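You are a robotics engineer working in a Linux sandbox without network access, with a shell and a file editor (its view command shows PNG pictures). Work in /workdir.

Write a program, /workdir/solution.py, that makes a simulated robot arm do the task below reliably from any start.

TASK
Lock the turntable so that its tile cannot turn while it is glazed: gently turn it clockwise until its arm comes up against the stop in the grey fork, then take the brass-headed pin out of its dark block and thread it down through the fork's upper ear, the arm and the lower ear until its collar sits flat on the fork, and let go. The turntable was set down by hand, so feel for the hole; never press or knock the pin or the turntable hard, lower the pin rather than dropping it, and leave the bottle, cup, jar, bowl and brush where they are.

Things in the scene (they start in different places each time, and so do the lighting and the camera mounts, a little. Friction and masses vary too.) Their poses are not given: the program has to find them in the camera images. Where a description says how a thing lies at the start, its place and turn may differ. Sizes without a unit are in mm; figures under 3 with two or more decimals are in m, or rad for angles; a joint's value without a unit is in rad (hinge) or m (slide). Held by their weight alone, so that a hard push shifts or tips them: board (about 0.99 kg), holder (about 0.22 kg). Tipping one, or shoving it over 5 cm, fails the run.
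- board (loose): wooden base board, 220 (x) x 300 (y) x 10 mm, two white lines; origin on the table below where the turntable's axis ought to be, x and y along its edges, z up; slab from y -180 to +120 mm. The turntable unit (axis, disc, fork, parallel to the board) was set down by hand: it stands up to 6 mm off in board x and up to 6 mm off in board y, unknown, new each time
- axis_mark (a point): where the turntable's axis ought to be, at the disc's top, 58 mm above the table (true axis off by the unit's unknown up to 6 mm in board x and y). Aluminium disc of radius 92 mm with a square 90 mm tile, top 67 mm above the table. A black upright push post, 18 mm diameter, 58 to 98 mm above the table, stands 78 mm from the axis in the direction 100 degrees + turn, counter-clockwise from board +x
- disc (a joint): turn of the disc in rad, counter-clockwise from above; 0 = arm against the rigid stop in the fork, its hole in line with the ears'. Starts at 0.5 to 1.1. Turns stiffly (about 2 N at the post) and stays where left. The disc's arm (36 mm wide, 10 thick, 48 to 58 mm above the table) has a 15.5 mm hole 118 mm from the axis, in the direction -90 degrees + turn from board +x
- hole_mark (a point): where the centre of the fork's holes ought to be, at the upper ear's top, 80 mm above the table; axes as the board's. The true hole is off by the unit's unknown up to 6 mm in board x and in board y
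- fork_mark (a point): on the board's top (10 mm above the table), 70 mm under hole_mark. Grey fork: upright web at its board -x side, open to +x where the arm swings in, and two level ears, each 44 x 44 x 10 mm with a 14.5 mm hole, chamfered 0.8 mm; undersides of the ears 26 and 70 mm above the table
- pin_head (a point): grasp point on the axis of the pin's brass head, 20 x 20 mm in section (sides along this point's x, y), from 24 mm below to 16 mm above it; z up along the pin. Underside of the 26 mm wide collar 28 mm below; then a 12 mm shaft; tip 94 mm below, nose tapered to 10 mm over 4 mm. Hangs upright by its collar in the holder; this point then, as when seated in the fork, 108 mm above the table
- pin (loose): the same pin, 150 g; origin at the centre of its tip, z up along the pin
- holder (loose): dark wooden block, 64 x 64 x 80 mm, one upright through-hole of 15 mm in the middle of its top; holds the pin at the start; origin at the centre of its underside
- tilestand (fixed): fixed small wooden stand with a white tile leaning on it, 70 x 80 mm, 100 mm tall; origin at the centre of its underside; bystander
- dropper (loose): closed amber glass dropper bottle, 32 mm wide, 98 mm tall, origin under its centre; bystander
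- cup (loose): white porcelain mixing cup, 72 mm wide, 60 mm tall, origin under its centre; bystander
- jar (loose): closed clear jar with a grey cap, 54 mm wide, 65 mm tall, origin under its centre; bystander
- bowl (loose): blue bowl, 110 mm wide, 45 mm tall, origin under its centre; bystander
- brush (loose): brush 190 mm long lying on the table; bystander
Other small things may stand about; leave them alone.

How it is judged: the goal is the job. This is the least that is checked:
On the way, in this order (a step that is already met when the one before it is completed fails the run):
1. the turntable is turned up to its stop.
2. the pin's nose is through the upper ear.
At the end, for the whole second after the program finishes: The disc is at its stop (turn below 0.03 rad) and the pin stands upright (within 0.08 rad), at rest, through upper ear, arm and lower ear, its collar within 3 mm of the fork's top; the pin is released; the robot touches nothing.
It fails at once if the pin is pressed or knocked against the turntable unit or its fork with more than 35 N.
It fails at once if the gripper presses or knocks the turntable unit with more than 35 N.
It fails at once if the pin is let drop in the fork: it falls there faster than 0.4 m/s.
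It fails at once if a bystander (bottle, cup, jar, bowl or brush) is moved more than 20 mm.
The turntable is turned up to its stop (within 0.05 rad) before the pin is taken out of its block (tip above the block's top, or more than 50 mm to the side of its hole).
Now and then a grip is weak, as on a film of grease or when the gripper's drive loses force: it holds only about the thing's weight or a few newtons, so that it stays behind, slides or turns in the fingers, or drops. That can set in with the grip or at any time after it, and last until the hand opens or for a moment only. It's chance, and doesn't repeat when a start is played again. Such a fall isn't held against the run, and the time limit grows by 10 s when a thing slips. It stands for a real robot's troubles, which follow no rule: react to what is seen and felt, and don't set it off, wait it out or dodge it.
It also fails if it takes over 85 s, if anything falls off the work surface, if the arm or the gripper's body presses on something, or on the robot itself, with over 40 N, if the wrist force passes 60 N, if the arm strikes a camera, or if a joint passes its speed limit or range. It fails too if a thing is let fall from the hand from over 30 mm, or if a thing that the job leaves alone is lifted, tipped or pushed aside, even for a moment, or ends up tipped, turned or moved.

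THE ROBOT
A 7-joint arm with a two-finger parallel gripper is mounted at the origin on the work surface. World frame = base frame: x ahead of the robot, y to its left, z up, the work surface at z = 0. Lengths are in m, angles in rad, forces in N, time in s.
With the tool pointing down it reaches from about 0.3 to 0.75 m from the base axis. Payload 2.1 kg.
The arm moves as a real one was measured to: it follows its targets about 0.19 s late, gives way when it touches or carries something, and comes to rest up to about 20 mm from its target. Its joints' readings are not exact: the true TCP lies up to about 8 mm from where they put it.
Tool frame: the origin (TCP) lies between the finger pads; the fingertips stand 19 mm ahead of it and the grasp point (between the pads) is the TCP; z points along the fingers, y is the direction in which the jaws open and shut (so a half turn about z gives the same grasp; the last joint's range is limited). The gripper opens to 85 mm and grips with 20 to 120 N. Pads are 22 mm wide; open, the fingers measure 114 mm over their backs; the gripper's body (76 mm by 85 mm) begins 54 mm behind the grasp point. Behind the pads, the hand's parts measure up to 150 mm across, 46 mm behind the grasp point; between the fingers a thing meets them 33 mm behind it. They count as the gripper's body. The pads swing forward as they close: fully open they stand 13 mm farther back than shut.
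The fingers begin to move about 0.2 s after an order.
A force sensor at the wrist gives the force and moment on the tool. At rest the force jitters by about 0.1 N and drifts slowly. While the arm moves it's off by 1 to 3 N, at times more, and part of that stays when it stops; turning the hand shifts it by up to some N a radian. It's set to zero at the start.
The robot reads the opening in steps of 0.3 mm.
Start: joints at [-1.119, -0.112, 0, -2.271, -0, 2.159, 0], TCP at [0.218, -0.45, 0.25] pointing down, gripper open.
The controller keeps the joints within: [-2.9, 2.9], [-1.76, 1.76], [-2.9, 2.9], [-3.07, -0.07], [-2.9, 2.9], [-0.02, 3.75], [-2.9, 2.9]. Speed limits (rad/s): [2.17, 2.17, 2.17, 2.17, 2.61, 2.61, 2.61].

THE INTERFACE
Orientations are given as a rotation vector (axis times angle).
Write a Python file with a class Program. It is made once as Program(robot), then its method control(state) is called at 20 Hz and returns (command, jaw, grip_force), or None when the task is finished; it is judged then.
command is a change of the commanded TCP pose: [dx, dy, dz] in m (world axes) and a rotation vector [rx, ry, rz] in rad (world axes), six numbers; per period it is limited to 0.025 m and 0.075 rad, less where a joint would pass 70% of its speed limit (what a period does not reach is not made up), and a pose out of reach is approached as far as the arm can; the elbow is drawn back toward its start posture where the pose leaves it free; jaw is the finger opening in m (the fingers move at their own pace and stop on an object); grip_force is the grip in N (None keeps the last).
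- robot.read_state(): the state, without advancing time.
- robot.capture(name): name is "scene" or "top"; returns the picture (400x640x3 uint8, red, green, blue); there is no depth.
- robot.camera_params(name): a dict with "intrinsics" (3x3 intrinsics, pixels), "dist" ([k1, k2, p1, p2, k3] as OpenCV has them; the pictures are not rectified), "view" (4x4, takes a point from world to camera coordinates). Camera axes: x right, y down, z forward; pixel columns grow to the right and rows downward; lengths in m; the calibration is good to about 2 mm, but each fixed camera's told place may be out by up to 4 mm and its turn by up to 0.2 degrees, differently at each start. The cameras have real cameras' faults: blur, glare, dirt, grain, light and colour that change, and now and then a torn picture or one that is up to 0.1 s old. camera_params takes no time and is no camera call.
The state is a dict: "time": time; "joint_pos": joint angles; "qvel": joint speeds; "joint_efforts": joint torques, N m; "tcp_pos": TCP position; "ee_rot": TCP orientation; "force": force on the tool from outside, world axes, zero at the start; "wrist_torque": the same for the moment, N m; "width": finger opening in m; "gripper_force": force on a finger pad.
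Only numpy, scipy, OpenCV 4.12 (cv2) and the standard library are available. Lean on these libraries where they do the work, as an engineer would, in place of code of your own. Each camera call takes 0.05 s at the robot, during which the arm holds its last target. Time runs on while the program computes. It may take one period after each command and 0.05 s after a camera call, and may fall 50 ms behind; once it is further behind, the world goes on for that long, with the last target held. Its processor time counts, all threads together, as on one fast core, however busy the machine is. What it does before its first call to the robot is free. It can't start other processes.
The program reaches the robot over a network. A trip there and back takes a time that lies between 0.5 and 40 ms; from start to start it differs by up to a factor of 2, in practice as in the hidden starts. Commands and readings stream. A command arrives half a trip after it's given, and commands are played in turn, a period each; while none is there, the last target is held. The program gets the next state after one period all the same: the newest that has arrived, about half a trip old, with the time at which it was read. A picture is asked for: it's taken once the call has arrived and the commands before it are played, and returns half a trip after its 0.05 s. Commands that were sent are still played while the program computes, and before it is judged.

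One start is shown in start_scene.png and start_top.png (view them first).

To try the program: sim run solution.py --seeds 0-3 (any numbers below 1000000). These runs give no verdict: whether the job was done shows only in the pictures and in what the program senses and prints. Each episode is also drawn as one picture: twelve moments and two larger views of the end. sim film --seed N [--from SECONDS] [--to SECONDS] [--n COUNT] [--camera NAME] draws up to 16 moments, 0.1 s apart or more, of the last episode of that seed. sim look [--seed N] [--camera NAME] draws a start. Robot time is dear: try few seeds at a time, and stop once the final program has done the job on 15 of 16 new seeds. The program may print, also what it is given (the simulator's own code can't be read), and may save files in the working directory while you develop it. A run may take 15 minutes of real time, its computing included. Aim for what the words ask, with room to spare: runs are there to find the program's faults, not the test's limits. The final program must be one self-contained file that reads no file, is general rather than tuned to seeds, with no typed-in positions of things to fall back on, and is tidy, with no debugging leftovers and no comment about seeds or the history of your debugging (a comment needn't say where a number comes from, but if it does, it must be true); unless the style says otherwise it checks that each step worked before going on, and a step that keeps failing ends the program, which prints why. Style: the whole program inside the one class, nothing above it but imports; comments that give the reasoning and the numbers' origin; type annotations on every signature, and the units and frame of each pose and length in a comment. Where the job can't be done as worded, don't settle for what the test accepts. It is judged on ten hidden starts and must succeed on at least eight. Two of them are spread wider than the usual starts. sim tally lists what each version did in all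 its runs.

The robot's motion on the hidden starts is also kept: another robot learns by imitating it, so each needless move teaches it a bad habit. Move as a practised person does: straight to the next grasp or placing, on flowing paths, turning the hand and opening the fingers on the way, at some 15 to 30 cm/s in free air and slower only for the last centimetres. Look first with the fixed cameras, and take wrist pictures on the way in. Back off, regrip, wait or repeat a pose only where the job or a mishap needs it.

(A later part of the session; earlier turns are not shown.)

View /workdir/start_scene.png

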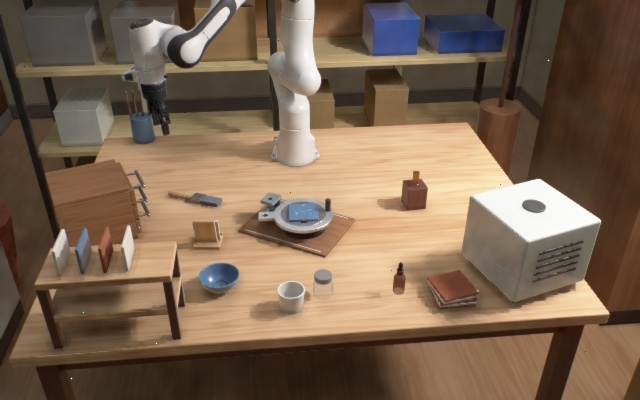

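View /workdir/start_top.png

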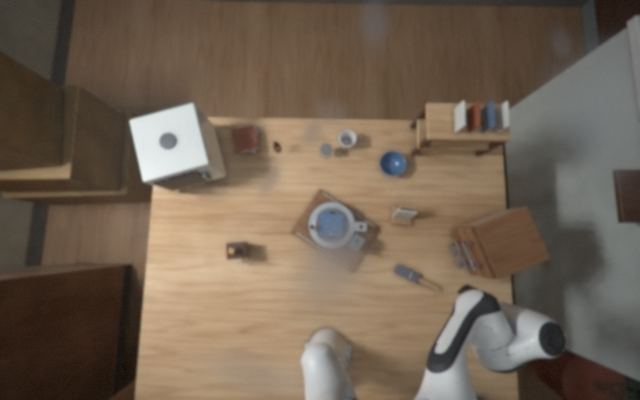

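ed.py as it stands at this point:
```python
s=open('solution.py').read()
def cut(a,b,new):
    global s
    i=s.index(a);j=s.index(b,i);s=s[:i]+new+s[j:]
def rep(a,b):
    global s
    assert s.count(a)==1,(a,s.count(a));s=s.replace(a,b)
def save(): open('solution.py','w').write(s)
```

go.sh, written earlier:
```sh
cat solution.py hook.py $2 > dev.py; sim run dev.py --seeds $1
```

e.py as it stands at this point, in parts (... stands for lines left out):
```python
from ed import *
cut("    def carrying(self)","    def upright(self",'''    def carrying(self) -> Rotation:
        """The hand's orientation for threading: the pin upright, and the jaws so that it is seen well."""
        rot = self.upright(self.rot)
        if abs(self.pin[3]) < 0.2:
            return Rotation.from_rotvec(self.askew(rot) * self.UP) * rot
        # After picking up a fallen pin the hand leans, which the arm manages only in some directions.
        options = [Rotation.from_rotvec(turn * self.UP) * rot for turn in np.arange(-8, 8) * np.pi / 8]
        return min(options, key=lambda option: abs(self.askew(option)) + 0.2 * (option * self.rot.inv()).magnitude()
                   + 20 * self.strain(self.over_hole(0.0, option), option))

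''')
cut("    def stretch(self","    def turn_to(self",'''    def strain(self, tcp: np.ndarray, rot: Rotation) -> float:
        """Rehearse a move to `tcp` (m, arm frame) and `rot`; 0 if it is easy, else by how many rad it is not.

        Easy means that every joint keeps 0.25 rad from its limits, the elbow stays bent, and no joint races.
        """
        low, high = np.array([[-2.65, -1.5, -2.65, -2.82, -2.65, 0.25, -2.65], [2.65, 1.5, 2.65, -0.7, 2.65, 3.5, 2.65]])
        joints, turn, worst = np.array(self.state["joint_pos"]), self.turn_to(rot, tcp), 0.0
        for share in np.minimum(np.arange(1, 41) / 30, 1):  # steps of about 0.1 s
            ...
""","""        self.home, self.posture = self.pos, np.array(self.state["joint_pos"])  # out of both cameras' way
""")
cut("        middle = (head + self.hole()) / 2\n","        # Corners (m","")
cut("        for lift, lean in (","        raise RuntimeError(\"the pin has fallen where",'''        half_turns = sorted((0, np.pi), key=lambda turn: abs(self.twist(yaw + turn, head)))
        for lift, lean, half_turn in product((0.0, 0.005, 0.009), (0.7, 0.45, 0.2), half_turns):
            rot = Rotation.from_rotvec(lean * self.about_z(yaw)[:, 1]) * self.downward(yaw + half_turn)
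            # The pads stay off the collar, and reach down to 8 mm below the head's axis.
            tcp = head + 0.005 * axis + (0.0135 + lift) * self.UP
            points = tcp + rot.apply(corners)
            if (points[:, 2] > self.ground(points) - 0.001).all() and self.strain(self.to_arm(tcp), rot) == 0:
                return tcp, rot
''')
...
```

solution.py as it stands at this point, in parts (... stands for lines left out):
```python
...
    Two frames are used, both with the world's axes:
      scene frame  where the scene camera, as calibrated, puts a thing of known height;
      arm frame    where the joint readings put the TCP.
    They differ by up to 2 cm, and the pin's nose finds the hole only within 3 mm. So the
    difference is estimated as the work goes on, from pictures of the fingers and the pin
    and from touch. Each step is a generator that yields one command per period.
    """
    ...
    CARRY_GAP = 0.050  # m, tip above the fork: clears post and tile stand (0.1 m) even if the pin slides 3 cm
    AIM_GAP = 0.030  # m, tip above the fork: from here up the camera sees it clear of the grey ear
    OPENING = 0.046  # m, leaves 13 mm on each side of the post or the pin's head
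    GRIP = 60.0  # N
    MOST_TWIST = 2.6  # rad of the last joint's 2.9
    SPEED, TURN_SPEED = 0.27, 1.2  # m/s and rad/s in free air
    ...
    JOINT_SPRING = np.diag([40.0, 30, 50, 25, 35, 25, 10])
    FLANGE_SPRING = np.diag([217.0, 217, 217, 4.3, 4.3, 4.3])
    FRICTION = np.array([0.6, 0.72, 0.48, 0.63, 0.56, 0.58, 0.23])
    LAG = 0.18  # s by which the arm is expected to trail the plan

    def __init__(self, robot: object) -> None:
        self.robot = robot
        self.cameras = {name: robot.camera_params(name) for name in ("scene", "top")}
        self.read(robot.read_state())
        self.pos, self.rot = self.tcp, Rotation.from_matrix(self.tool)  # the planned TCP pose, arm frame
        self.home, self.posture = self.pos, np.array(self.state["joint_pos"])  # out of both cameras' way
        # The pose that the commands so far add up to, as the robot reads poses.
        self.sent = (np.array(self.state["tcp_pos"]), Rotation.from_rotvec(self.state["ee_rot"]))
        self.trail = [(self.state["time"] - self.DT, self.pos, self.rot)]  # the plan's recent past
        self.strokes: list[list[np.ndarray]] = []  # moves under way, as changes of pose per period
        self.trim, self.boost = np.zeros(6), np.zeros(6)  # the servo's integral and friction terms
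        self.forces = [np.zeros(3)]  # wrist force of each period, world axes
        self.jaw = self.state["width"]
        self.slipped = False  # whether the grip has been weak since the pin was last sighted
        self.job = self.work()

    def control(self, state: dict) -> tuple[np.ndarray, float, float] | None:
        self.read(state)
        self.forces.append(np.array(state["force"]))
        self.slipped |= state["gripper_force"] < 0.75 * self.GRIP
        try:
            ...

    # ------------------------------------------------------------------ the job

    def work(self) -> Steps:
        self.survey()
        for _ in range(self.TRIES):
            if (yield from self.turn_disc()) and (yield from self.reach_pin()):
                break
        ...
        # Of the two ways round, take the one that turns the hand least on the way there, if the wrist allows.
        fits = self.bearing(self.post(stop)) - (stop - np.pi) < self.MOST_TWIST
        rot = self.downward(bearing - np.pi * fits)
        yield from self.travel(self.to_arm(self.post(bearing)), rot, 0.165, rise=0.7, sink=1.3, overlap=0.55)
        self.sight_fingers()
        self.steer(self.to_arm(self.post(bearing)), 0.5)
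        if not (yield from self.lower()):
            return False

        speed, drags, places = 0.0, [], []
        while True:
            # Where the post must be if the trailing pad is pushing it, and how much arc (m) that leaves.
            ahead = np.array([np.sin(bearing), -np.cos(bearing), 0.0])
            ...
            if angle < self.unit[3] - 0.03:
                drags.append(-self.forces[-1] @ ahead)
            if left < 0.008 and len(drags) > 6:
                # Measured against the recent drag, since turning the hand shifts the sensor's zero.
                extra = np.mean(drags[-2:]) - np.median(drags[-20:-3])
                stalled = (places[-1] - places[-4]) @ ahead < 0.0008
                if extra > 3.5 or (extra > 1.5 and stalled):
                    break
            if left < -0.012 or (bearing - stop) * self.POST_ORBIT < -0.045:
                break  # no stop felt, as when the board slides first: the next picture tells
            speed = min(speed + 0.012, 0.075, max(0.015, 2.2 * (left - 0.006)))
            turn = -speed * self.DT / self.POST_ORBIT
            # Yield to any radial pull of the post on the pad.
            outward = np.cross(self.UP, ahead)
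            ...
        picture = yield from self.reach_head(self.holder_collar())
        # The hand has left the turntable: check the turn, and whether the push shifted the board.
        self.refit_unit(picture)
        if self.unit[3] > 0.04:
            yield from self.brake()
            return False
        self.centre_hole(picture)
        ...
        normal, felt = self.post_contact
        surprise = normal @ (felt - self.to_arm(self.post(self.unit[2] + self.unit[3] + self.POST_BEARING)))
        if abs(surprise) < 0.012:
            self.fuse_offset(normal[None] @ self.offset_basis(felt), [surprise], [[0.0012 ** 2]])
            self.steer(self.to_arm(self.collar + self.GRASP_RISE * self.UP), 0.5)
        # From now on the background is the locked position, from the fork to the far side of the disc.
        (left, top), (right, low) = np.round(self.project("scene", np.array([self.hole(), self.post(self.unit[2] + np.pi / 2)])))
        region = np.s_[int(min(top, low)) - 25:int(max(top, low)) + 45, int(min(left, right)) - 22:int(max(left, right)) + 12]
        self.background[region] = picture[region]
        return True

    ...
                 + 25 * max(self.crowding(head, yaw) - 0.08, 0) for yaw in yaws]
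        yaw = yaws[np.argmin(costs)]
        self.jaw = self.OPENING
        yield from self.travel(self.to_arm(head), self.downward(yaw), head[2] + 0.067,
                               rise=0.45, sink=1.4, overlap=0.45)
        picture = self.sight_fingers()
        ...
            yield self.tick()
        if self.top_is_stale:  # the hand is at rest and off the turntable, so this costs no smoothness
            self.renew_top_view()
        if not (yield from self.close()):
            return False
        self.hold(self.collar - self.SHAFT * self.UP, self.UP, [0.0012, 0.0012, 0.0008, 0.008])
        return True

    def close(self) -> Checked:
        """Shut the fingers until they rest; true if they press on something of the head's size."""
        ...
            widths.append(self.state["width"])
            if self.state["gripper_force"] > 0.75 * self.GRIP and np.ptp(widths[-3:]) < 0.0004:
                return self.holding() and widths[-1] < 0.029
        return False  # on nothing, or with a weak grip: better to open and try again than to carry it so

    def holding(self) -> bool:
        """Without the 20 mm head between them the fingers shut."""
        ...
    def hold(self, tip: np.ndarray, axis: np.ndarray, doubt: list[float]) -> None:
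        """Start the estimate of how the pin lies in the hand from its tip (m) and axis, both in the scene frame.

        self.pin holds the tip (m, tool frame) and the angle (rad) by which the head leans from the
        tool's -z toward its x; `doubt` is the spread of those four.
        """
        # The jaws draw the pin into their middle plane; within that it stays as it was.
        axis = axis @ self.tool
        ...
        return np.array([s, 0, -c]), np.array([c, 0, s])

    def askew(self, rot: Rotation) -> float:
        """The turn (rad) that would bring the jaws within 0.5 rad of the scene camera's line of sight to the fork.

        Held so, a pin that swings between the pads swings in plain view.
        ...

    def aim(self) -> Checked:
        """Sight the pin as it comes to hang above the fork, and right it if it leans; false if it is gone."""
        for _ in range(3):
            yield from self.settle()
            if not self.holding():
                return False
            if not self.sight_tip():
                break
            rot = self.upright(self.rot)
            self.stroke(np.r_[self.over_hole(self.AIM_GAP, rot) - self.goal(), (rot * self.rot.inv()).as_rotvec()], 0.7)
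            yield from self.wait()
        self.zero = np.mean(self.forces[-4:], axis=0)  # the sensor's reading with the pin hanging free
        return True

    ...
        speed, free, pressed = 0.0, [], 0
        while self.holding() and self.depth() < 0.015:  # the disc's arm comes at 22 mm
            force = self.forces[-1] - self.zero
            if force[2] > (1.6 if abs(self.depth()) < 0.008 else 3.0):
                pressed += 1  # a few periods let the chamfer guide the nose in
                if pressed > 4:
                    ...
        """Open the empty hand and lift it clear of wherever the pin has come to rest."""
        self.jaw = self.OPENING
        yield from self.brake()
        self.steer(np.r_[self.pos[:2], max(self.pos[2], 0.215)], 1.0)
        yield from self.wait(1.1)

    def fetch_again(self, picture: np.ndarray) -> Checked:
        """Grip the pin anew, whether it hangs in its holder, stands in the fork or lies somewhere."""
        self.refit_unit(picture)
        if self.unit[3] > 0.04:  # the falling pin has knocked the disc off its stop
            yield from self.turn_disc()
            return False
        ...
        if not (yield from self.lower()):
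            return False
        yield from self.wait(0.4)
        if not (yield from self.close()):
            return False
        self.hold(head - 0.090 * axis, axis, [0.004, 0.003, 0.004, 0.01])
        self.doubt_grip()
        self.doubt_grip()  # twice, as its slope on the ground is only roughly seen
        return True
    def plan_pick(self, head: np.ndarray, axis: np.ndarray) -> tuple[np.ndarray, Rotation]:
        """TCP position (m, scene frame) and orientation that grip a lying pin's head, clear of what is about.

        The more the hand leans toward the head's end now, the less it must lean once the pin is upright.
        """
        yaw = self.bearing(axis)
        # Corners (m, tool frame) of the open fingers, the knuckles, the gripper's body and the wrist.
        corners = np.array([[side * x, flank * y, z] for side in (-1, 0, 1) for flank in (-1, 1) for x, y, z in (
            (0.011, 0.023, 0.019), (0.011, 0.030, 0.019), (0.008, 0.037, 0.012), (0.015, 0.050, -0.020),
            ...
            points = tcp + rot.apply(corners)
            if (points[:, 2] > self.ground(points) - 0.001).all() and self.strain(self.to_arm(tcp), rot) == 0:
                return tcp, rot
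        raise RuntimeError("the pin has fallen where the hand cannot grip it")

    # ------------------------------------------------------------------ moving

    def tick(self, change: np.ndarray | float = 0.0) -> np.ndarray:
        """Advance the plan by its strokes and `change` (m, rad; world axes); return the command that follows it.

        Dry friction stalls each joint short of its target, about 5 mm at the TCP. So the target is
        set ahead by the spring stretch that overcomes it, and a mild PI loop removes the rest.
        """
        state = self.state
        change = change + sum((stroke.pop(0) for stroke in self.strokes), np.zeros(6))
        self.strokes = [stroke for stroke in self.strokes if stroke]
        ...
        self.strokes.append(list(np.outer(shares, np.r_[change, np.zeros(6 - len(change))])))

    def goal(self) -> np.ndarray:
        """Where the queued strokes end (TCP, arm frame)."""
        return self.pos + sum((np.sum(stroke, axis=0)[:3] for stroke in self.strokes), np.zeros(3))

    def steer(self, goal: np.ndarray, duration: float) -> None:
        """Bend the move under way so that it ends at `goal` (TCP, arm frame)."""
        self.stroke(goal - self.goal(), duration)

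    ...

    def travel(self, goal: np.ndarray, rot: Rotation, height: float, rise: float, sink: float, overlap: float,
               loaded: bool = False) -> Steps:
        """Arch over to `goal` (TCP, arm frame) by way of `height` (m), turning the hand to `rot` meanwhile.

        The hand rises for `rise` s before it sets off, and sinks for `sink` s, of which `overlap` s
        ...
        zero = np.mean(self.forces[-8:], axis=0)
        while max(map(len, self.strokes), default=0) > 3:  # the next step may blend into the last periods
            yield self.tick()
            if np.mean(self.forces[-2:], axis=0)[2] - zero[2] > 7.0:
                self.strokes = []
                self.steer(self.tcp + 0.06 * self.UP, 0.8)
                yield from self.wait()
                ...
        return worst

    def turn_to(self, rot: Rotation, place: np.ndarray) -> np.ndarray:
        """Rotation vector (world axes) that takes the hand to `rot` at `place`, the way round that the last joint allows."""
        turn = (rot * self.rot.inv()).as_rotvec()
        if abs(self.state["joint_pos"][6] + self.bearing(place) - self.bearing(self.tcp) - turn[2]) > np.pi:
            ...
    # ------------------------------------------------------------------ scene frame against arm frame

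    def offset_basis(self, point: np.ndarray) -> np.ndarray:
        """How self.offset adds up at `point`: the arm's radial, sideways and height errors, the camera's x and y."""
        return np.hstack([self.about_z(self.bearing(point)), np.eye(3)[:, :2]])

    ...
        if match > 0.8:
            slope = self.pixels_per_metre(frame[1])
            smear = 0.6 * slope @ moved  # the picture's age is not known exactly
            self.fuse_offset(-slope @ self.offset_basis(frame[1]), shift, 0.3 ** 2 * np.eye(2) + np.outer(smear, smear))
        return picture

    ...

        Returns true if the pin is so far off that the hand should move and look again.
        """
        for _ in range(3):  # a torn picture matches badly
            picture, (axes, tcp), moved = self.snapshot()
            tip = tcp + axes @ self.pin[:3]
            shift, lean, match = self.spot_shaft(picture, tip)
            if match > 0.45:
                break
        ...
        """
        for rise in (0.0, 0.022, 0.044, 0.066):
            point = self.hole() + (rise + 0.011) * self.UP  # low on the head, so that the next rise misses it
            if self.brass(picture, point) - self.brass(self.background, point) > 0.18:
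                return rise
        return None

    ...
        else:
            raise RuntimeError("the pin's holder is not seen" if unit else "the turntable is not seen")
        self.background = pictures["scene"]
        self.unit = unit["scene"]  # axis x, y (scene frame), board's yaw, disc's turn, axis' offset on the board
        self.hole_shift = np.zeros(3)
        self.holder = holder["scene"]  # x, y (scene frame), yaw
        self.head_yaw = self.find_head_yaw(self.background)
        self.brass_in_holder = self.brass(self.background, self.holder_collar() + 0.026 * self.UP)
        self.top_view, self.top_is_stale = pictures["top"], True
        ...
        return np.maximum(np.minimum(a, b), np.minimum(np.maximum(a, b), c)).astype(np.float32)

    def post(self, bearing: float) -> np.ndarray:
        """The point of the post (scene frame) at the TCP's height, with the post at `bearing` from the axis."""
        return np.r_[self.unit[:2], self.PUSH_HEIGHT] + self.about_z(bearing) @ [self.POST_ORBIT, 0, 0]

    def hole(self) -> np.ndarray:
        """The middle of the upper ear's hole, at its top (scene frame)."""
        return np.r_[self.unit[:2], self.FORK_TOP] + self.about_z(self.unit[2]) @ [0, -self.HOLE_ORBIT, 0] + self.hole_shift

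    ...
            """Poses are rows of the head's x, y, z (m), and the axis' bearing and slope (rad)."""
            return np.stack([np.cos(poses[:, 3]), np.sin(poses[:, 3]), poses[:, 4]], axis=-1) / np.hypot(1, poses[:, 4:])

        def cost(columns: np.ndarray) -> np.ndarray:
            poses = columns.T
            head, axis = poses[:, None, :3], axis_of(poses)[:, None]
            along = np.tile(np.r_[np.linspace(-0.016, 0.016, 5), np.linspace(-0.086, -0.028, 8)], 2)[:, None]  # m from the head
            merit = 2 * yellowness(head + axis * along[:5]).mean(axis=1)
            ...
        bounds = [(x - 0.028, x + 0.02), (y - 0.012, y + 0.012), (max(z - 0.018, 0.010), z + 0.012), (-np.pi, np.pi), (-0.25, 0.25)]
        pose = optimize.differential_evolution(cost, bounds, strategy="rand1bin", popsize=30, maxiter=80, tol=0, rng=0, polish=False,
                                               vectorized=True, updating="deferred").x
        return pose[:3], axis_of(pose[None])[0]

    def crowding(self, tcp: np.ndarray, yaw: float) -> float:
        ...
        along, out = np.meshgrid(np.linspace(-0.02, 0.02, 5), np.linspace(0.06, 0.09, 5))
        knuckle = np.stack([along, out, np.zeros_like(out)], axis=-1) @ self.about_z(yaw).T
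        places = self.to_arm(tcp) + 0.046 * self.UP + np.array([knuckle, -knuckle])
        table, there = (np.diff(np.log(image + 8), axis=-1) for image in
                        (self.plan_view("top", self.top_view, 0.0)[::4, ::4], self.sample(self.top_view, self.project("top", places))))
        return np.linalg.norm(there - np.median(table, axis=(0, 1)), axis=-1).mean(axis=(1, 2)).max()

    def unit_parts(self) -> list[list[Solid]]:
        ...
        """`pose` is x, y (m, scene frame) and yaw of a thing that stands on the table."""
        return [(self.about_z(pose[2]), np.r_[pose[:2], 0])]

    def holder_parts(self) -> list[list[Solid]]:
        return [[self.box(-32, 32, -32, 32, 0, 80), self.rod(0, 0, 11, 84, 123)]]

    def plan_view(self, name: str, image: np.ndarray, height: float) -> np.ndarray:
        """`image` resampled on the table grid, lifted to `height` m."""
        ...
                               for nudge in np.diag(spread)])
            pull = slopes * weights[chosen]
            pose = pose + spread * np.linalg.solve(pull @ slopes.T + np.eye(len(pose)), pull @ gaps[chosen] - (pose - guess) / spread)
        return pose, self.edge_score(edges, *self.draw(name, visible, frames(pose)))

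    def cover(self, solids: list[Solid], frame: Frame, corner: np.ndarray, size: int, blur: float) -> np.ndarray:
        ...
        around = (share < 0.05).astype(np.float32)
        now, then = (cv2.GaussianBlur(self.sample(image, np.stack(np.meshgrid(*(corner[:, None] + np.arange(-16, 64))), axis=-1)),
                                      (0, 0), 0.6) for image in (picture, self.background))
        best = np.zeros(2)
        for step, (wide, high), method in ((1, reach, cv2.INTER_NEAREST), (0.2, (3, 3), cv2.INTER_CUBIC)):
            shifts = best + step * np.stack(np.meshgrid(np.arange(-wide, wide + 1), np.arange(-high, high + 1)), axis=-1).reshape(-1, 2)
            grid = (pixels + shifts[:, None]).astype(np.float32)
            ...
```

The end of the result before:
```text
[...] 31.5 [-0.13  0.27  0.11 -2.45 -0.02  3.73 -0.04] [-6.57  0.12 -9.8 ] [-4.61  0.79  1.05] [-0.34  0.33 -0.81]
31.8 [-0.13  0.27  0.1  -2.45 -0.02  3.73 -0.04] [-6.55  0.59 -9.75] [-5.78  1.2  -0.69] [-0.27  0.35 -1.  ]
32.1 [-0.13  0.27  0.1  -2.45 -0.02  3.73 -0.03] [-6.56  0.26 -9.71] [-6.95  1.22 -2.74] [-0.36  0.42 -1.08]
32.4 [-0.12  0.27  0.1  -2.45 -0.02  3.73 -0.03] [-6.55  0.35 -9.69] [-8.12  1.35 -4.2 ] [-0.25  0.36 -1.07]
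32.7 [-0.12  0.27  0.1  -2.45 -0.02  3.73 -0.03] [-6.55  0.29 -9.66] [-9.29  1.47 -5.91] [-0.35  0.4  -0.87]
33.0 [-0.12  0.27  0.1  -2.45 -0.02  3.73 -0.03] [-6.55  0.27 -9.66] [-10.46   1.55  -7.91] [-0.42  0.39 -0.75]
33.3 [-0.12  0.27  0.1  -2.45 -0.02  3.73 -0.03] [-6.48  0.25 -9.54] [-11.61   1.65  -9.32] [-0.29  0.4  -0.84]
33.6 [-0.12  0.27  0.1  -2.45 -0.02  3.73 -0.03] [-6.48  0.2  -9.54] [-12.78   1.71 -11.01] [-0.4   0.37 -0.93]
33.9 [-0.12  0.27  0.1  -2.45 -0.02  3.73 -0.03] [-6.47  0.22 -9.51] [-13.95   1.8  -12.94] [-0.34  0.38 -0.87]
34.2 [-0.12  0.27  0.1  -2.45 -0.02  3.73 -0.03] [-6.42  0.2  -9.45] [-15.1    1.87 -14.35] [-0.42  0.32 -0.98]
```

```bash
cd /workdir && cat > e.py <<'EOF'
from ed import *
rep("""        Easy means that every joint keeps 0.25 rad from its limits, the elbow stays bent, and no joint races.
""","""        Easy means that every joint keeps off its limits, the elbow stays bent and upright, joint 6
        stays short of pi, where the wrist would flip, and no joint races.
""")
rep("[[-2.65, -1.5, -2.65, -2.82, -2.65, 0.25, -2.65], [2.65, 1.5, 2.65, -0.7, 2.65, 3.5, 2.65]]","[[-2.7, -1.5, -1.0, -2.92, -2.3, 0.25, -2.7], [2.7, 1.5, 1.0, -0.7, 2.3, 2.95, 2.7]]")
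cut("        # Corners (m, tool frame)","        half_turns","")
rep("""            points = tcp + rot.apply(corners)
            if (points[:, 2] > self.ground(points) - 0.001).all() and""","""            if self.clears(tcp, rot) and""")
rep("""        raise RuntimeError("the pin has fallen where the hand cannot grip it")
""","""        raise RuntimeError("the pin has fallen where the hand cannot grip it")

    def clears(self, tcp: np.ndarray, rot: Rotation) -> bool:
        \"\"\"Whether the open hand at `tcp` (m, scene frame) and `rot` stays above table, turntable and holder.\"\"\"
        # Corners (m, tool frame) of the fingers, the knuckles, the gripper's body and the wrist.
        corners = [[side * x, flank * y, z] for side in (-1, 0, 1) for flank in (-1, 1) for x, y, z in (
            (0.011, 0.023, 0.019), (0.011, 0.030, 0.019), (0.008, 0.037, 0.012), (0.015, 0.050, -0.020),
            (0.015, 0.067, -0.046), (0.038, 0.042, -0.054), (0.038, 0.0, -0.054), (0.045, 0.030, -0.150))]
        points = tcp + rot.apply(corners)
        return (points[:, 2] > self.ground(points) - 0.001).all()
""")
cut("        options = [Rotation.from_rotvec(turn","    def upright(self",'''        options = [Rotation.from_rotvec(turn * self.UP) * rot for turn in np.arange(-8, 8) * np.pi / 8]
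        seats = [self.over_hole(-self.SHAFT, option) for option in options]
        costs = [abs(self.askew(option)) + 0.2 * (option * self.rot.inv()).magnitude() + 20 * self.strain(seat, option)
                 - 2 * self.clears(self.to_scene(seat), option) for option, seat in zip(options, seats)]
        return options[np.argmin(costs)]

''')
save()
EOF
python3 e.py; bash go.sh 1,20,21 d1.py | grep -v "spot \|off \["
```

```text
seed 1: ran (37.26 s, 1.18 s of it while the program computed)
  {'wrist_N': 6.57, 'joint_speed': 0.6}
    8.88   refit [-0.5 -0.5  0.1] turn -0.016
    10.20 hold [-1.4  0.  94.8  3.2] w 20.3 gf 59
    12.55 GRIP DIP 0.0 0.023659999999999997
    14.40 rise None [-0.04, 0.05, -0.01, 0.0] holder -0.03 of 0.25
    14.40   refit [-0.1 -0.4  0.4] turn -0.023
    14.40 rise None [-0.05, 0.03, -0.01, 0.0] holder -0.03 of 0.25
    18.32 fallen [649.1   4.8  88.2] [-46.7 -88.2  -7.1]
    18.32 pick [646.8   0.4 101.3] [ 30.1  56.9 -76.5]
    25.32 hold [  66.    -0.    67.5 -935.5] w 18.5 gf 63
    25.32 carry [ -7.6 -80.1 -59.3] askew 0.00 strain 0.00
    28.85   shaft [-3.8  2. ] lean 0.105 q 0.87
    28.85   pin [  65.1    0.    79.6 -845.9] moved [ -0.9 -10.3  -6.4]
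    29.87   shaft [-1.8  2.2] lean 0.105 q 0.97
    29.87   pin [  67.    -0.1   88.1 -770.7] moved [-0.6 -5.1 -7.1]
    30.88   shaft [-0.4  0.8] lean 0.055 q 0.96
    30.88   pin [  67.3    0.2   89.4 -750.9] moved [ 0.2 -0.6 -1.1]
    34.38 home True [ 0.1 -1.2 -2.2] Fmax [1.2 1.1 5.1]
    35.68 rise 0.0 [0.8, 0.44, 0.03, -0.0] holder -0.02 of 0.25
    The turntable is locked.
    id 53434
seed 20: ran (36.28 s, 1.02 s of it while the program computed)
  {'wrist_N': 7.08, 'joint_speed': 0.52}
    9.21   refit [-0.6 -0.1  2.5] turn 0.001
    10.57 hold [ 0.1 -0.  93.7 -1.4] w 19.2 gf 59
    12.93 GRIP DIP 0.0 0.022879999999999998
    14.62 rise None [0.13, 0.0, -0.0, 0.0] holder 0.01 of 0.75
    14.62   refit [-0.2  0.1  3.5] turn -0.000
    14.62 rise None [0.13, 0.0, -0.0, 0.0] holder 0.01 of 0.75
    18.17 fallen [428.5 124.   78.4] [-39.2  91.2 -11.7]
    18.17 pick [426.5 128.6  91.3] [ 25.4 -59.2 -76.5]
    25.47 hold [-69.7  -0.   62.5 982.8] w 18.7 gf 61
    25.47 carry [ -1.1  83.2 -55.5] askew 0.00 strain 0.00
    29.02   shaft [-2.   4.8] lean 0.013 q 0.94
    29.02   pin [ -86.9   -0.2   66.4 1004.4] moved [ -0.1  -6.3 -16.5]
    30.03   shaft [ 0.1 -0.8] lean -0.012 q 0.97
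    30.03   pin [ -85.4   -0.2   66.  1000.1] moved [-0.   0.4  1.4]
    33.43 home True [ 0.1  0.4 -2.1] Fmax [1.1 1.4 3.7]
    34.73 rise 0.0 [0.89, 0.61, -0.0, 0.0] holder 0.02 of 0.75
    The turntable is locked.
    id 20141
seed 21: ran (37.95 s, 1.07 s of it while the program computed)
  {'wrist_N': 6.0, 'joint_speed': 0.57}
    9.55   refit [-0.2 -0.1 -2.9] turn -0.012
    10.92 hold [ 0.3 -0.  94.1 -4. ] w 19.5 gf 59
    13.32 GRIP DIP 0.0 0.022879999999999998
    14.97 rise None [0.02, -0.0, -0.01, -0.0] holder -0.01 of 0.21
    14.97   refit [-0.4 -0.   1.1] turn -0.014
    14.97 rise None [0.02, -0.0, -0.01, -0.0] holder -0.01 of 0.21
    18.62 fallen [517.6 126.2  78.5] [ 3.5 99.8 -5.9]
    18.62 pick [517.7 131.1  91.7] [ -2.2 -64.4 -76.5]
    25.73 hold [-65.9   0.   67.9 929.3] w 18.7 gf 61
    25.73 carry [  2.8  80.1 -59.8] askew 0.00 strain 0.00
    29.17   shaft [-3.5  1.6] lean 0.040 q 0.98
    29.17   pin [-75.6  -0.2  62.3 985.8] moved [ -0.6 -10.4  -4.4]
    30.18   shaft [-0.4  0. ] lean 0.015 q 0.98
    30.18   pin [-75.9   0.   61.6 994.7] moved [ 0.2 -0.7  0.1]
    31.83 TOUCH depth 1.8 at [ 1.   0.6 -1.8] F [-0.3 -0.4  2.6]
    31.83   pin [-74.5   1.7  60.5 994.7] moved [ 1.7 -0.2  1.8]
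    35.08 home True [1.  0.6 0.4] Fmax [2.1 2.2 4.8]
    36.38 rise 0.0 [0.46, 0.21, 0.01, 0.0] holder -0.01 of 0.21
    The turntable is locked.
    id 34435
3 run
```

```bash
cd /workdir && cat > e.py <<'EOF'
from ed import *
rep("""        if not (yield from self.close()):
            return False
        self.hold(self.collar - self.SHAFT * self.UP, self.UP, [0.0012, 0.0012, 0.0008, 0.008])
        return True
""","""        for _ in range(2):
            if (yield from self.close()):
                self.hold(self.collar - self.SHAFT * self.UP, self.UP, [0.0012, 0.0012, 0.0008, 0.008])
                return True
            self.jaw = self.OPENING  # the grip did not take: try again on the spot
            yield from self.wait(0.6)
        return False
""")
rep("""        return False  # on nothing, or with a weak grip: better to open and try again than to carry it so
""","""        return False  # shut on nothing, or too weakly to carry the pin
""")
rep("""        for _ in range(3):
            yield from self.settle()
            if not self.holding():
""","""        for _ in range(3):
            if self.holding():
                yield from self.settle()
            if not self.holding():
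""")
save()
EOF
python3 e.py; sed 's/DROP_AT=2.1/DROP_AT=0.0/; s/<.3: return/<.9: return/' d1.py > d3.py;  sed 's/DROP_AT=2.1/DROP_AT=0.0/; s/<.3: return/<.25: return/' d1.py > d4.py; bash go.sh 22 d3.py | grep -v "spot \|off \["; bash go.sh 23 d4.py | grep -v "spot \|off \["
```

```text
seed 22: ran (25.71 s, 0.35 s of it while the program computed)
  {'wrist_N': 6.77, 'joint_speed': 0.4}
    9.02   refit [-0.7 -0.4  0.4] turn -0.006
    10.38 hold [-0.8 -0.  94.1  3.3] w 19.2 gf 59
    10.68 GRIP DIP 0.0 0.022879999999999998
    13.08 rise None [-0.0, -0.0, 0.0, -0.0] holder 0.94 of 0.96
    13.08   refit [-0.3  0.  -0.2] turn -0.008
    13.08 rise None [0.0, -0.0, 0.0, -0.0] holder 0.94 of 0.96
    15.88 hold [ 1.   0.  95.2 -3. ] w 19.2 gf 59
    19.69   shaft [-0.9  0. ] lean 0.015 q 0.98
    19.69   pin [ 2.1  0.7 95.2 -4.5] moved [-0.1 -1.4  0. ]
    22.89 home True [ 0.6  0.3 -1. ] Fmax [1.1 0.7 5.7]
    24.19 rise 0.0 [0.7, 0.4, 0.02, -0.03] holder 0.07 of 0.96
    The turntable is locked.
    id 56867
1 run
seed 23: ran (20.2 s, 0.22 s of it while the program computed)
  {'wrist_N': 7.54, 'joint_speed': 0.35}
       crowd 0.19
       crowd 0.19
    9.12   refit [-0.6  0.4  2.8] turn -0.005
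    10.43 hold [-1.6  0.  94.4  3.3] w 23.1 gf 59
    10.73 GRIP DIP 0.0 0.02652
    14.25   shaft [-0.4  3.4] lean -0.012 q 0.91
    14.25   pin [ -1.2   0.  105.6   2.9] moved [  0.   -0.5 -11.2]
    17.40 home True [ 0.4  0.2 -4.8] Fmax [1.3 0.8 5.5]
    18.70 rise 0.0 [0.73, 0.28, -0.02, 0.37] holder -0.02 of 0.80
    The turntable is locked.
    id 26380
1 run
```

```bash
cd /workdir && awk 'length>125{print NR": "length}' solution.py | wc -l; awk 'length>125{print NR": "$0}' solution.py; python3 - <<'EOF'
import ast
t=ast.parse(open('solution.py').read())
for n in ast.walk(t):
    if isinstance(n,ast.FunctionDef):
        bad=[a.arg for a in n.args.args if a.annotation is None and a.arg!='self']
        if bad or n.returns is None: print('ann',n.name,bad)
        if not ast.get_docstring(n): print('nodoc',n.name)
src=open('solution.py').read()
import re
for n in set(re.findall(r'def (\w+)',src))|set(re.findall(r'\b[A-Z][A-Z_]{2,}\b',src)):
    if len(re.findall(r'\b'+n+r'\b',src))<2: print('unused',n)
print(sorted(set(re.findall(r'self\.(\w+)(?:, self\.\w+)* = ',src))))
EOF
grep -n lambda solution.py
```

```text
24
156:             yield self.tick(np.r_[self.post(bearing + turn) - self.post(bearing) + give, 0, 0, turn if bearing > stop else 0])
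183:         (left, top), (right, low) = np.round(self.project("scene", np.array([self.hole(), self.post(self.unit[2] + np.pi / 2)])))
184:         region = np.s_[int(min(top, low)) - 25:int(max(top, low)) + 45, int(min(left, right)) - 22:int(max(left, right)) + 12]
340:         cov = (self.tool @ self.pin_cov[:3, :3] @ self.tool.T)[:2, :2] + np.diag([0.002, 0.0013]) ** 2  # the hole's own doubt
453:         yield from self.travel(self.home, self.downward(self.bearing(self.home)), self.home[2], rise=0.3, sink=0.1, overlap=0.1)
536:             frames.append(frames[-1] @ [[c, -s, 0, a], [s * ca, c * ca, -sa, -d * sa], [s * sa, c * sa, ca, d * ca], [0, 0, 0, 1]])
806:         self.top_shift = (unit["top"] - self.unit)[:2]  # m, where the top camera puts a thing less where the scene camera does
829:         light = self.sample(picture, self.project("scene", self.hole() + np.stack([x, y, np.zeros_like(x)], axis=-1))).mean(axis=2)
845:         disc = cv2.circle(np.zeros(picture.shape[:2], np.float32), np.round(middle).astype(int).tolist(), round(abs(edge - middle)[0]), 1, -1)
888:             along = np.tile(np.r_[np.linspace(-0.016, 0.016, 5), np.linspace(-0.086, -0.028, 8)], 2)[:, None]  # m from the head
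894:                 points = head + axis * along + flank * np.where(along > -0.02, square, 0.006) * np.repeat([1, -1], 13)[:, None]
906:         bounds = [(x - 0.028, x + 0.02), (y - 0.012, y + 0.012), (max(z - 0.018, 0.010), z + 0.012), (-np.pi, np.pi), (-0.25, 0.25)]
907:         pose = optimize.differential_evolution(cost, bounds, strategy="rand1bin", popsize=30, maxiter=80, tol=0, rng=0, polish=False,
917:                         (self.plan_view("top", self.top_view, 0.0)[::4, ::4], self.sample(self.top_view, self.project("top", places))))
924:                 [self.box(-32, 22, -140, -96, 70, 80), self.rod(0, -118, 7.25, 80, 80), self.box(-32, 22, -140, -96, 26, 36)],
982:                         scores[row] += self.edge_score(edges[name], *self.in_image(name, points @ spins + axes[name], tangents @ spins))
1001:         self.unit, _ = self.fit("scene", edges, self.unit_parts(), self.unit_frames, guess, [0.003, 0.003, 0.02, 0.1, 0.001, 0.001])
1065:             head, top, face = (self.cover(solids, (self.about_z(yaw), foot), corner, 24, 0.6) for solids in (bevelled, lid, side))
1168:         placed = [(points @ axes.T + origin, tangents @ axes.T) for (points, tangents), (axes, origin) in zip(visible, frames)]
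1209:             slopes = np.array([((self.draw(name, visible, frames(pose + 0.01 * nudge))[0] - pixels) * normals).sum(axis=1) / 0.01
1212:             pose = pose + spread * np.linalg.solve(pull @ slopes.T + np.eye(len(pose)), pull @ gaps[chosen] - (pose - guess) / spread)
1226:         return cv2.GaussianBlur(cv2.resize(canvas, (size, size), interpolation=cv2.INTER_AREA) / np.float32(255), (0, 0), blur)
1240:         now, then = (cv2.GaussianBlur(self.sample(image, np.stack(np.meshgrid(*(corner[:, None] + np.arange(-16, 64))), axis=-1)),
1244:             shifts = best + step * np.stack(np.meshgrid(np.arange(-wide, wide + 1), np.arange(-high, high + 1)), axis=-1).reshape(-1, 2)
nodoc __init__
nodoc control
nodoc work
nodoc about_z
nodoc bearing
nodoc wrap
nodoc fuse_offset
nodoc fuse_pin
nodoc holder_parts
nodoc cost
unused INTER_AREA
unused control
unused BORDER_REPLICATE
unused __init__
unused INTER_LINEAR
unused INTER_NEAREST
['background', 'brass_in_holder', 'cameras', 'collar', 'forces', 'head_yaw', 'holder', 'hole_shift', 'home', 'jaw', 'job', 'offset', 'offset_cov', 'pin', 'pin_cov', 'pos', 'post_contact', 'robot', 'sent', 'slipped', 'state', 'strokes', 'tool', 'top_shift', 'top_view', 'trail', 'trim', 'unit', 'zero']
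478:        half_turns = sorted((0, np.pi), key=lambda turn: abs(self.twist(yaw + turn, head)))
```

```bash
cd /workdir && cp solution.py bak2.py && cat > e.py <<'EOF'
from ed import *
rep("    They differ by up to 2 cm, and the pin's nose finds the hole only within 3 mm. So the\n    difference is","    They can differ by a centimetre, and the pin's nose finds the hole only within 3 mm. So the\n    difference is")
rep("""    LAG = 0.18  # s by which the arm is expected to trail the plan
""","""    LAG = 0.18  # s by which the arm is expected to trail the plan

    # What the program finds out as it goes.
    unit: np.ndarray  # the turntable: axis x, y (m, scene frame), board's yaw, disc's turn, axis x, y on the board (m)
    hole_shift: np.ndarray  # m, scene frame: the fork's hole less where the turntable's outline puts it
    holder: np.ndarray  # x, y (m, scene frame) and yaw (rad)
    collar: np.ndarray  # m, scene frame: the middle of the collar's underside, on the pin about to be gripped
    head_yaw: float  # rad from world +x, give or take quarter turns
    brass_in_holder: float  # how yellow the head looked at the start
    offset: np.ndarray  # m, arm frame less scene frame, in the five parts of offset_basis
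    offset_cov: np.ndarray
    top_shift: np.ndarray  # m, world x and y: where the top camera puts a thing less where the scene camera does
    post_contact: tuple[np.ndarray, np.ndarray]  # the pushing pad's normal, and the post as felt at the stop (m, arm frame)
    pin: np.ndarray  # its tip (m, tool frame), and the angle (rad) by which its head leans from tool -z toward tool x
    pin_cov: np.ndarray
    zero: np.ndarray  # N, world axes: the force reading with the pin hanging free
    background: np.ndarray  # the scene camera's picture without the hand
    top_view: np.ndarray  # the top camera's likewise
    top_is_stale: bool  # whether that still shows the disc as it was at the start
""")
rep("""        self.unit = unit["scene"]  # axis x, y (scene frame), board's yaw, disc's turn, axis' offset on the board
        self.hole_shift = np.zeros(3)
        self.holder = holder["scene"]  # x, y (scene frame), yaw
""","""        self.unit, self.holder, self.hole_shift = unit["scene"], holder["scene"], np.zeros(3)
""")
rep("[:2]  # m, where the top camera puts a thing less where the scene camera does\n        self.fuse_offset","[:2]\n        self.fuse_offset")
rep("""        self.pin holds the tip (m, tool frame) and the angle (rad) by which the head leans from the
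        tool's -z toward its x; `doubt` is the spread of those four.
""","""        `doubt` is the spread of the four numbers of self.pin.
""")
rep("axis=0)  # the sensor's reading with the pin hanging free","axis=0)")
rep("""        self.pos, self.rot = self.tcp, Rotation.from_matrix(self.tool)  # the planned TCP pose, arm frame""",
"""        self.pos, self.rot = self.tcp, Rotation.from_matrix(self.tool)  # the planned TCP pose (m, arm frame)""")
rep("""        self.jaw = self.state["width"]
""","""        self.jaw = self.state["width"]  # m, the opening ordered
""")
rep("""    def control(self, state: dict) -> tuple[np.ndarray, float, float] | None:
""","""    def control(self, state: dict) -> tuple[np.ndarray, float, float] | None:
        \"\"\"One period: the change of pose (m, rad; world axes), the jaw opening (m) and the grip (N).\"\"\"
""")
rep("""    def work(self) -> Steps:
""","""    def work(self) -> Steps:
        \"\"\"The whole job. A step that keeps failing raises a RuntimeError that says why.\"\"\"
""")
rep("GRIP = 60.0  # N","GRIP = 60.0  # N, the middle of the range: ample for a pin that weighs 1.5 N")
rep("""        speed, drags, places = 0.0, [], []
""","""        speed, drags, places = 0.0, [], []  # m/s along the arc; each period's drag (N) and TCP (m, arm frame)
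""")
rep("""                # Measured against the recent drag, since turning the hand shifts the sensor's zero.
""","""                # Measured against the recent drag (about 2 N), since turning the hand shifts the sensor's zero.
                # 3.5 N more is about what the 1 kg board can take before it slides.
""")
rep("""            speed = min(speed + 0.012, 0.075, max(0.015, 2.2 * (left - 0.006)))
""","""            speed = min(speed + 0.012, 0.075, max(0.015, 2.2 * (left - 0.006)))  # creep over the last centimetre
""")
rep("""            yield self.tick(np.r_[self.post(bearing + turn) - self.post(bearing) + give, 0, 0, turn if bearing > stop else 0])
""","""            advance = self.post(bearing + turn) - self.post(bearing)
            yield self.tick(np.r_[advance + give, 0, 0, turn if bearing > stop else 0])
""")
rep("        if self.unit[3] > 0.04:\n            yield from self.brake()","        if self.unit[3] > 0.04:  # rad; the picture gives the turn to about 0.02\n            yield from self.brake()")
cut("        (left, top), (right, low)","        self.background[region]","""        ends = self.project("scene", np.array([self.hole(), self.post(self.unit[2] + np.pi / 2)])).round().astype(int)
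        (left, top), (right, bottom) = np.maximum(ends.min(axis=0) - [22, 25], 0), ends.max(axis=0) + [12, 45]  # pixels
        region = np.s_[top:bottom, left:right]
""")
rep("""        cov = (self.tool @ self.pin_cov[:3, :3] @ self.tool.T)[:2, :2] + np.diag([0.002, 0.0013]) ** 2  # the hole's own doubt
""","""        # The tip's doubt plus the hole's, which is greater along the scene camera's line of sight.
        cov = (self.tool @ self.pin_cov[:3, :3] @ self.tool.T)[:2, :2] + np.diag([0.002, 0.0013]) ** 2
""")
rep("""        yield from self.travel(self.home, self.downward(self.bearing(self.home)), self.home[2], rise=0.3, sink=0.1, overlap=0.1)
""","""        # The pin lies under the arm, so the arm first makes way for the cameras.
        yield from self.travel(self.home, self.downward(self.bearing(self.home)), self.home[2],
                               rise=0.3, sink=0.1, overlap=0.1)
""")
rep("""        half_turns = sorted((0, np.pi), key=lambda turn: abs(self.twist(yaw + turn, head)))
""","""        half_turns = (0, np.pi) if abs(self.twist(yaw, head)) < np.pi / 2 else (np.pi, 0)
""")
rep("""        The more the hand leans toward the head's end now,""","""        `head` is its middle (m, scene frame), and `axis` points from tip to head.
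        The more the hand leans toward the head's end now,""")
rep("""            frames.append(frames[-1] @ [[c, -s, 0, a], [s * ca, c * ca, -sa, -d * sa], [s * sa, c * sa, ca, d * ca], [0, 0, 0, 1]])
""","""            link = [[c, -s, 0, a], [s * ca, c * ca, -sa, -d * sa], [s * sa, c * sa, ca, d * ca], [0, 0, 0, 1]]
            frames.append(frames[-1] @ link)
""")
rep("""        light = self.sample(picture, self.project("scene", self.hole() + np.stack([x, y, np.zeros_like(x)], axis=-1))).mean(axis=2)
""","""        ear = self.hole() + np.stack([x, y, np.zeros_like(x)], axis=-1)  # m, scene frame
        light = self.sample(picture, self.project("scene", ear)).mean(axis=2)
""")
rep("""        disc = cv2.circle(np.zeros(picture.shape[:2], np.float32), np.round(middle).astype(int).tolist(), round(abs(edge - middle)[0]), 1, -1)
""","""        disc = np.zeros(picture.shape[:2], np.float32)
        cv2.circle(disc, np.round(middle).astype(int).tolist(), round(np.linalg.norm(edge - middle)), 1, -1)
""")
rep("""            along = np.tile(np.r_[np.linspace(-0.016, 0.016, 5), np.linspace(-0.086, -0.028, 8)], 2)[:, None]  # m from the head
""","""            # Stations (m from the head's middle) on the head and on the shaft, once for each flank.
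            along = np.tile(np.r_[np.linspace(-0.016, 0.016, 5), np.linspace(-0.086, -0.028, 8)], 2)[:, None]
""")
rep("""        def cost(columns: np.ndarray) -> np.ndarray:
""","""        def cost(columns: np.ndarray) -> np.ndarray:
            \"\"\"How badly each pose, given as a column, suits the pictures.\"\"\"
""")
rep("""                points = head + axis * along + flank * np.where(along > -0.02, square, 0.006) * np.repeat([1, -1], 13)[:, None]
""","""                half_width = np.where(along > -0.02, square, 0.006) * np.repeat([1, -1], 13)[:, None]
                points = head + axis * along + flank * half_width
""")
cut("        bounds = [(x - 0.028","        return pose[:3]","""        bounds = [(x - 0.028, x + 0.02), (y - 0.012, y + 0.012), (max(z - 0.018, 0.010), z + 0.012),
                  (-np.pi, np.pi), (-0.25, 0.25)]
        pose = optimize.differential_evolution(cost, bounds, strategy="rand1bin", popsize=30, maxiter=80, tol=0, rng=0,
                                               polish=False, vectorized=True, updating="deferred").x
""")
cut("        table, there = (np.diff","        return np.linalg.norm(there","""        table = np.diff(np.log(self.plan_view("top", self.top_view, 0.0)[::4, ::4] + 8), axis=-1)
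        there = np.diff(np.log(self.sample(self.top_view, self.project("top", places)) + 8), axis=-1)
""")
rep("""self.rod(0, -118, 7.25, 80, 80), self.box(-32, 22, -140, -96, 26, 36)],""","""self.rod(0, -118, 7.25, 80, 80),
                 self.box(-32, 22, -140, -96, 26, 36)],""")
rep("""                        scores[row] += self.edge_score(edges[name], *self.in_image(name, points @ spins + axes[name], tangents @ spins))
""","""                        drawn = self.in_image(name, points @ spins + axes[name], tangents @ spins)
                        scores[row] += self.edge_score(edges[name], *drawn)
""")
rep("""self.unit_frames, guess, [0.003, 0.003, 0.02, 0.1, 0.001, 0.001])""","""self.unit_frames, guess,
                                [0.003, 0.003, 0.02, 0.1, 0.001, 0.001])""")
rep("""            head, top, face = (self.cover(solids, (self.about_z(yaw), foot), corner, 24, 0.6) for solids in (bevelled, lid, side))
""","""            frame = (self.about_z(yaw), foot)
            head, top, face = (self.cover(solids, frame, corner, 24, 0.6) for solids in (bevelled, lid, side))
""")
rep("""tangents @ axes.T) for (points, tangents), (axes, origin) in zip(visible, frames)]""","""tangents @ axes.T)
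                  for (points, tangents), (axes, origin) in zip(visible, frames)]""")
cut("            slopes = np.array([((self.draw","        return pose, self.edge_score","""            nudged = np.array([self.draw(name, visible, frames(pose + 0.01 * nudge))[0] for nudge in np.diag(spread)])
            slopes = ((nudged - pixels) * normals).sum(axis=2) / 0.01
            pull = slopes * weights[chosen]
            step = np.linalg.solve(pull @ slopes.T + np.eye(len(pose)), pull @ gaps[chosen] - (pose - guess) / spread)
            pose = pose + spread * step
""")
rep("""        return cv2.GaussianBlur(cv2.resize(canvas, (size, size), interpolation=cv2.INTER_AREA) / np.float32(255), (0, 0), blur)
""","""        share = cv2.resize(canvas, (size, size), interpolation=cv2.INTER_AREA) / np.float32(255)
        return cv2.GaussianBlur(share, (0, 0), blur)
""")
cut("        now, then = (cv2.GaussianBlur","        best = np.zeros(2)\n        for step","""        patch = np.stack(np.meshgrid(*(corner[:, None] + np.arange(-16, 64))), axis=-1)
        now, then = (cv2.GaussianBlur(self.sample(image, patch), (0, 0), 0.6) for image in (picture, self.background))
""")
rep("""            shifts = best + step * np.stack(np.meshgrid(np.arange(-wide, wide + 1), np.arange(-high, high + 1)), axis=-1).reshape(-1, 2)
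""","""            shifts = best + step * np.mgrid[-wide:wide + 1, -high:high + 1].reshape(2, -1).T
""")
rep("""    def holder_parts(self) -> list[list[Solid]]:
""","""    def holder_parts(self) -> list[list[Solid]]:
        \"\"\"The block, and the pin's head as a rod since its yaw is not yet known; about the block's foot.\"\"\"
""")
rep('''"""The turn (rad) that would bring''','''"""The turn (rad) that would bring''')
rep('"""Where the queued strokes end (TCP, arm frame)."""','"""Where the queued strokes end (TCP; m, arm frame)."""')
rep('ends at `goal` (TCP, arm frame)."""','ends at `goal` (TCP; m, arm frame)."""')
rep('Arch over to `goal` (TCP, arm frame) by','Arch over to `goal` (TCP; m, arm frame) by')
rep('"""Rotation vector (world axes) that takes the hand to `rot` at `place`, the way round that the last joint allows."""','"""Rotation vector (world axes) to `rot` at `place` (m, arm frame), the way round that the last joint allows."""')
rep('''"""How self.offset adds up at `point`: the arm's radial, sideways and height errors, the camera's x and y."""''','''"""How self.offset adds up at `point` (m): the arm's radial, sideways and height errors, the camera's x and y."""''')
rep('"""The point of the post (scene frame) at','"""The point of the post (m, scene frame) at')
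rep("at its top (scene frame).","at its top (m, scene frame).")
rep("""        yield from self.travel(self.to_arm(self.post(bearing)), rot, 0.165, rise""","""        # With the TCP 0.165 m up, the fingertips pass 2 cm above the tallest thing, the pin's head.
        yield from self.travel(self.to_arm(self.post(bearing)), rot, 0.165, rise""")
rep("""        yield from self.travel(self.to_arm(head), self.downward(yaw), head[2] + 0.067,""","""        # 67 mm above the grip, the fingertips cross 3 cm above the head.
        yield from self.travel(self.to_arm(head), self.downward(yaw), head[2] + 0.067,""")
rep("""            if force[2] > (1.6 if abs""","""            # Near the ear the hand is slow and the force reading good; elsewhere it may be 3 N off.
            if force[2] > (1.6 if abs""")
rep("""            if np.mean(self.forces[-2:], axis=0)[2] - zero[2] > 7.0:
""","""            if np.mean(self.forces[-2:], axis=0)[2] - zero[2] > 7.0:  # N, twice the sensor's error in motion
""")
rep("""self.brass(self.background, point) > 0.18:
""","""self.brass(self.background, point) > 0.18:  # the head adds 0.4 to 0.9
""")
rep("""        self.steer(np.r_[self.pos[:2], max(self.pos[2], 0.215)], 1.0)
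""","""        self.steer(np.r_[self.pos[:2], max(self.pos[2], 0.215)], 1.0)  # m: just above a pin that stands on the fork
""")
save()
EOF
python3 e.py; awk 'length>125{print NR": "$0}' solution.py; python3 -c "import solution"; wc -l solution.py
python3 - <<'EOF'
import pickle,glob,numpy as np
from solution import Program
# how yellow the seated head was in all saved runs that ended seated
print('ok')
EOF
bash go.sh 24-27 | grep -v "spot \|off \["
```

```text
1342 solution.py
ok
seed 24: ran (19.61 s, 0.23 s of it while the program computed)
  {'wrist_N': 5.71, 'joint_speed': 0.47}
    8.63   refit [-0.8 -0.5  0.4] turn -0.011
    9.95 hold [-2.1  0.  93.9  6.5] w 19.2 gf 58
    13.62   shaft [ 0.1 -0.6] lean 0.015 q 0.97
    13.62   pin [-2.4  0.3 93.7  4.8] moved [-0.3  0.3  0.2]
    16.82 home True [ 1.   0.  -1.2] Fmax [1.7 0.6 6.1]
    18.12 rise 0.0 [0.8, 0.64, 0.01, 0.18] holder -0.02 of 0.48
    The turntable is locked.
    id 48664
seed 25: ran (34.25 s, 0.26 s of it while the program computed)
  {'wrist_N': 6.99, 'joint_speed': 0.46}
    8.61   refit [-0.   0.   0.2] turn 0.052
    16.60   refit [-0.  -0.  -0.3] turn 0.051
    24.59   refit [-0.1 -0.   0.1] turn 0.051
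    32.58   refit [-0.1 -0.   0.1] turn 0.047
    Giving up: the disc does not come up to its stop.
    id 49914
seed 26: ran (19.15 s, 0.2 s of it while the program computed)
  {'wrist_N': 6.37, 'joint_speed': 0.44}
    8.26   refit [-0.5  0.3 -1.5] turn 0.015
    9.62 hold [-0.5 -0.  94.3  1.1] w 19.2 gf 59
    13.19   shaft [0.3 1. ] lean -0.015 q 0.98
    13.19   pin [-0.7 -0.8 94.7  2.6] moved [ 0.6  0.5 -0.4]
    16.34 home True [ 0.8  0.1 -0.4] Fmax [1.8 0.6 7. ]
    17.64 rise 0.0 [0.81, 0.34, 0.01, -0.06] holder -0.03 of 0.66
    The turntable is locked.
    id 35843
seed 27: ran (18.86 s, 0.21 s of it while the program computed)
  {'wrist_N': 7.64, 'joint_speed': 0.43}
    7.91   refit [-0.3 -0.7 -3.4] turn -0.004
    9.22 hold [-1.2 -0.  93.6  5. ] w 21.1 gf 59
    12.84   shaft [ 0.1 -0.6] lean 0.000 q 0.69
    12.84   pin [-1.6  0.1 93.4  5.1] moved [-0.3  0.3  0.2]
    16.04 home True [ 0.8 -0.1 -1.1] Fmax [2.2 0.6 6.9]
    17.34 rise 0.0 [0.71, 0.44, 0.02, -0.01] holder 0.01 of 0.75
    The turntable is locked.
    id 37614
4 run
```

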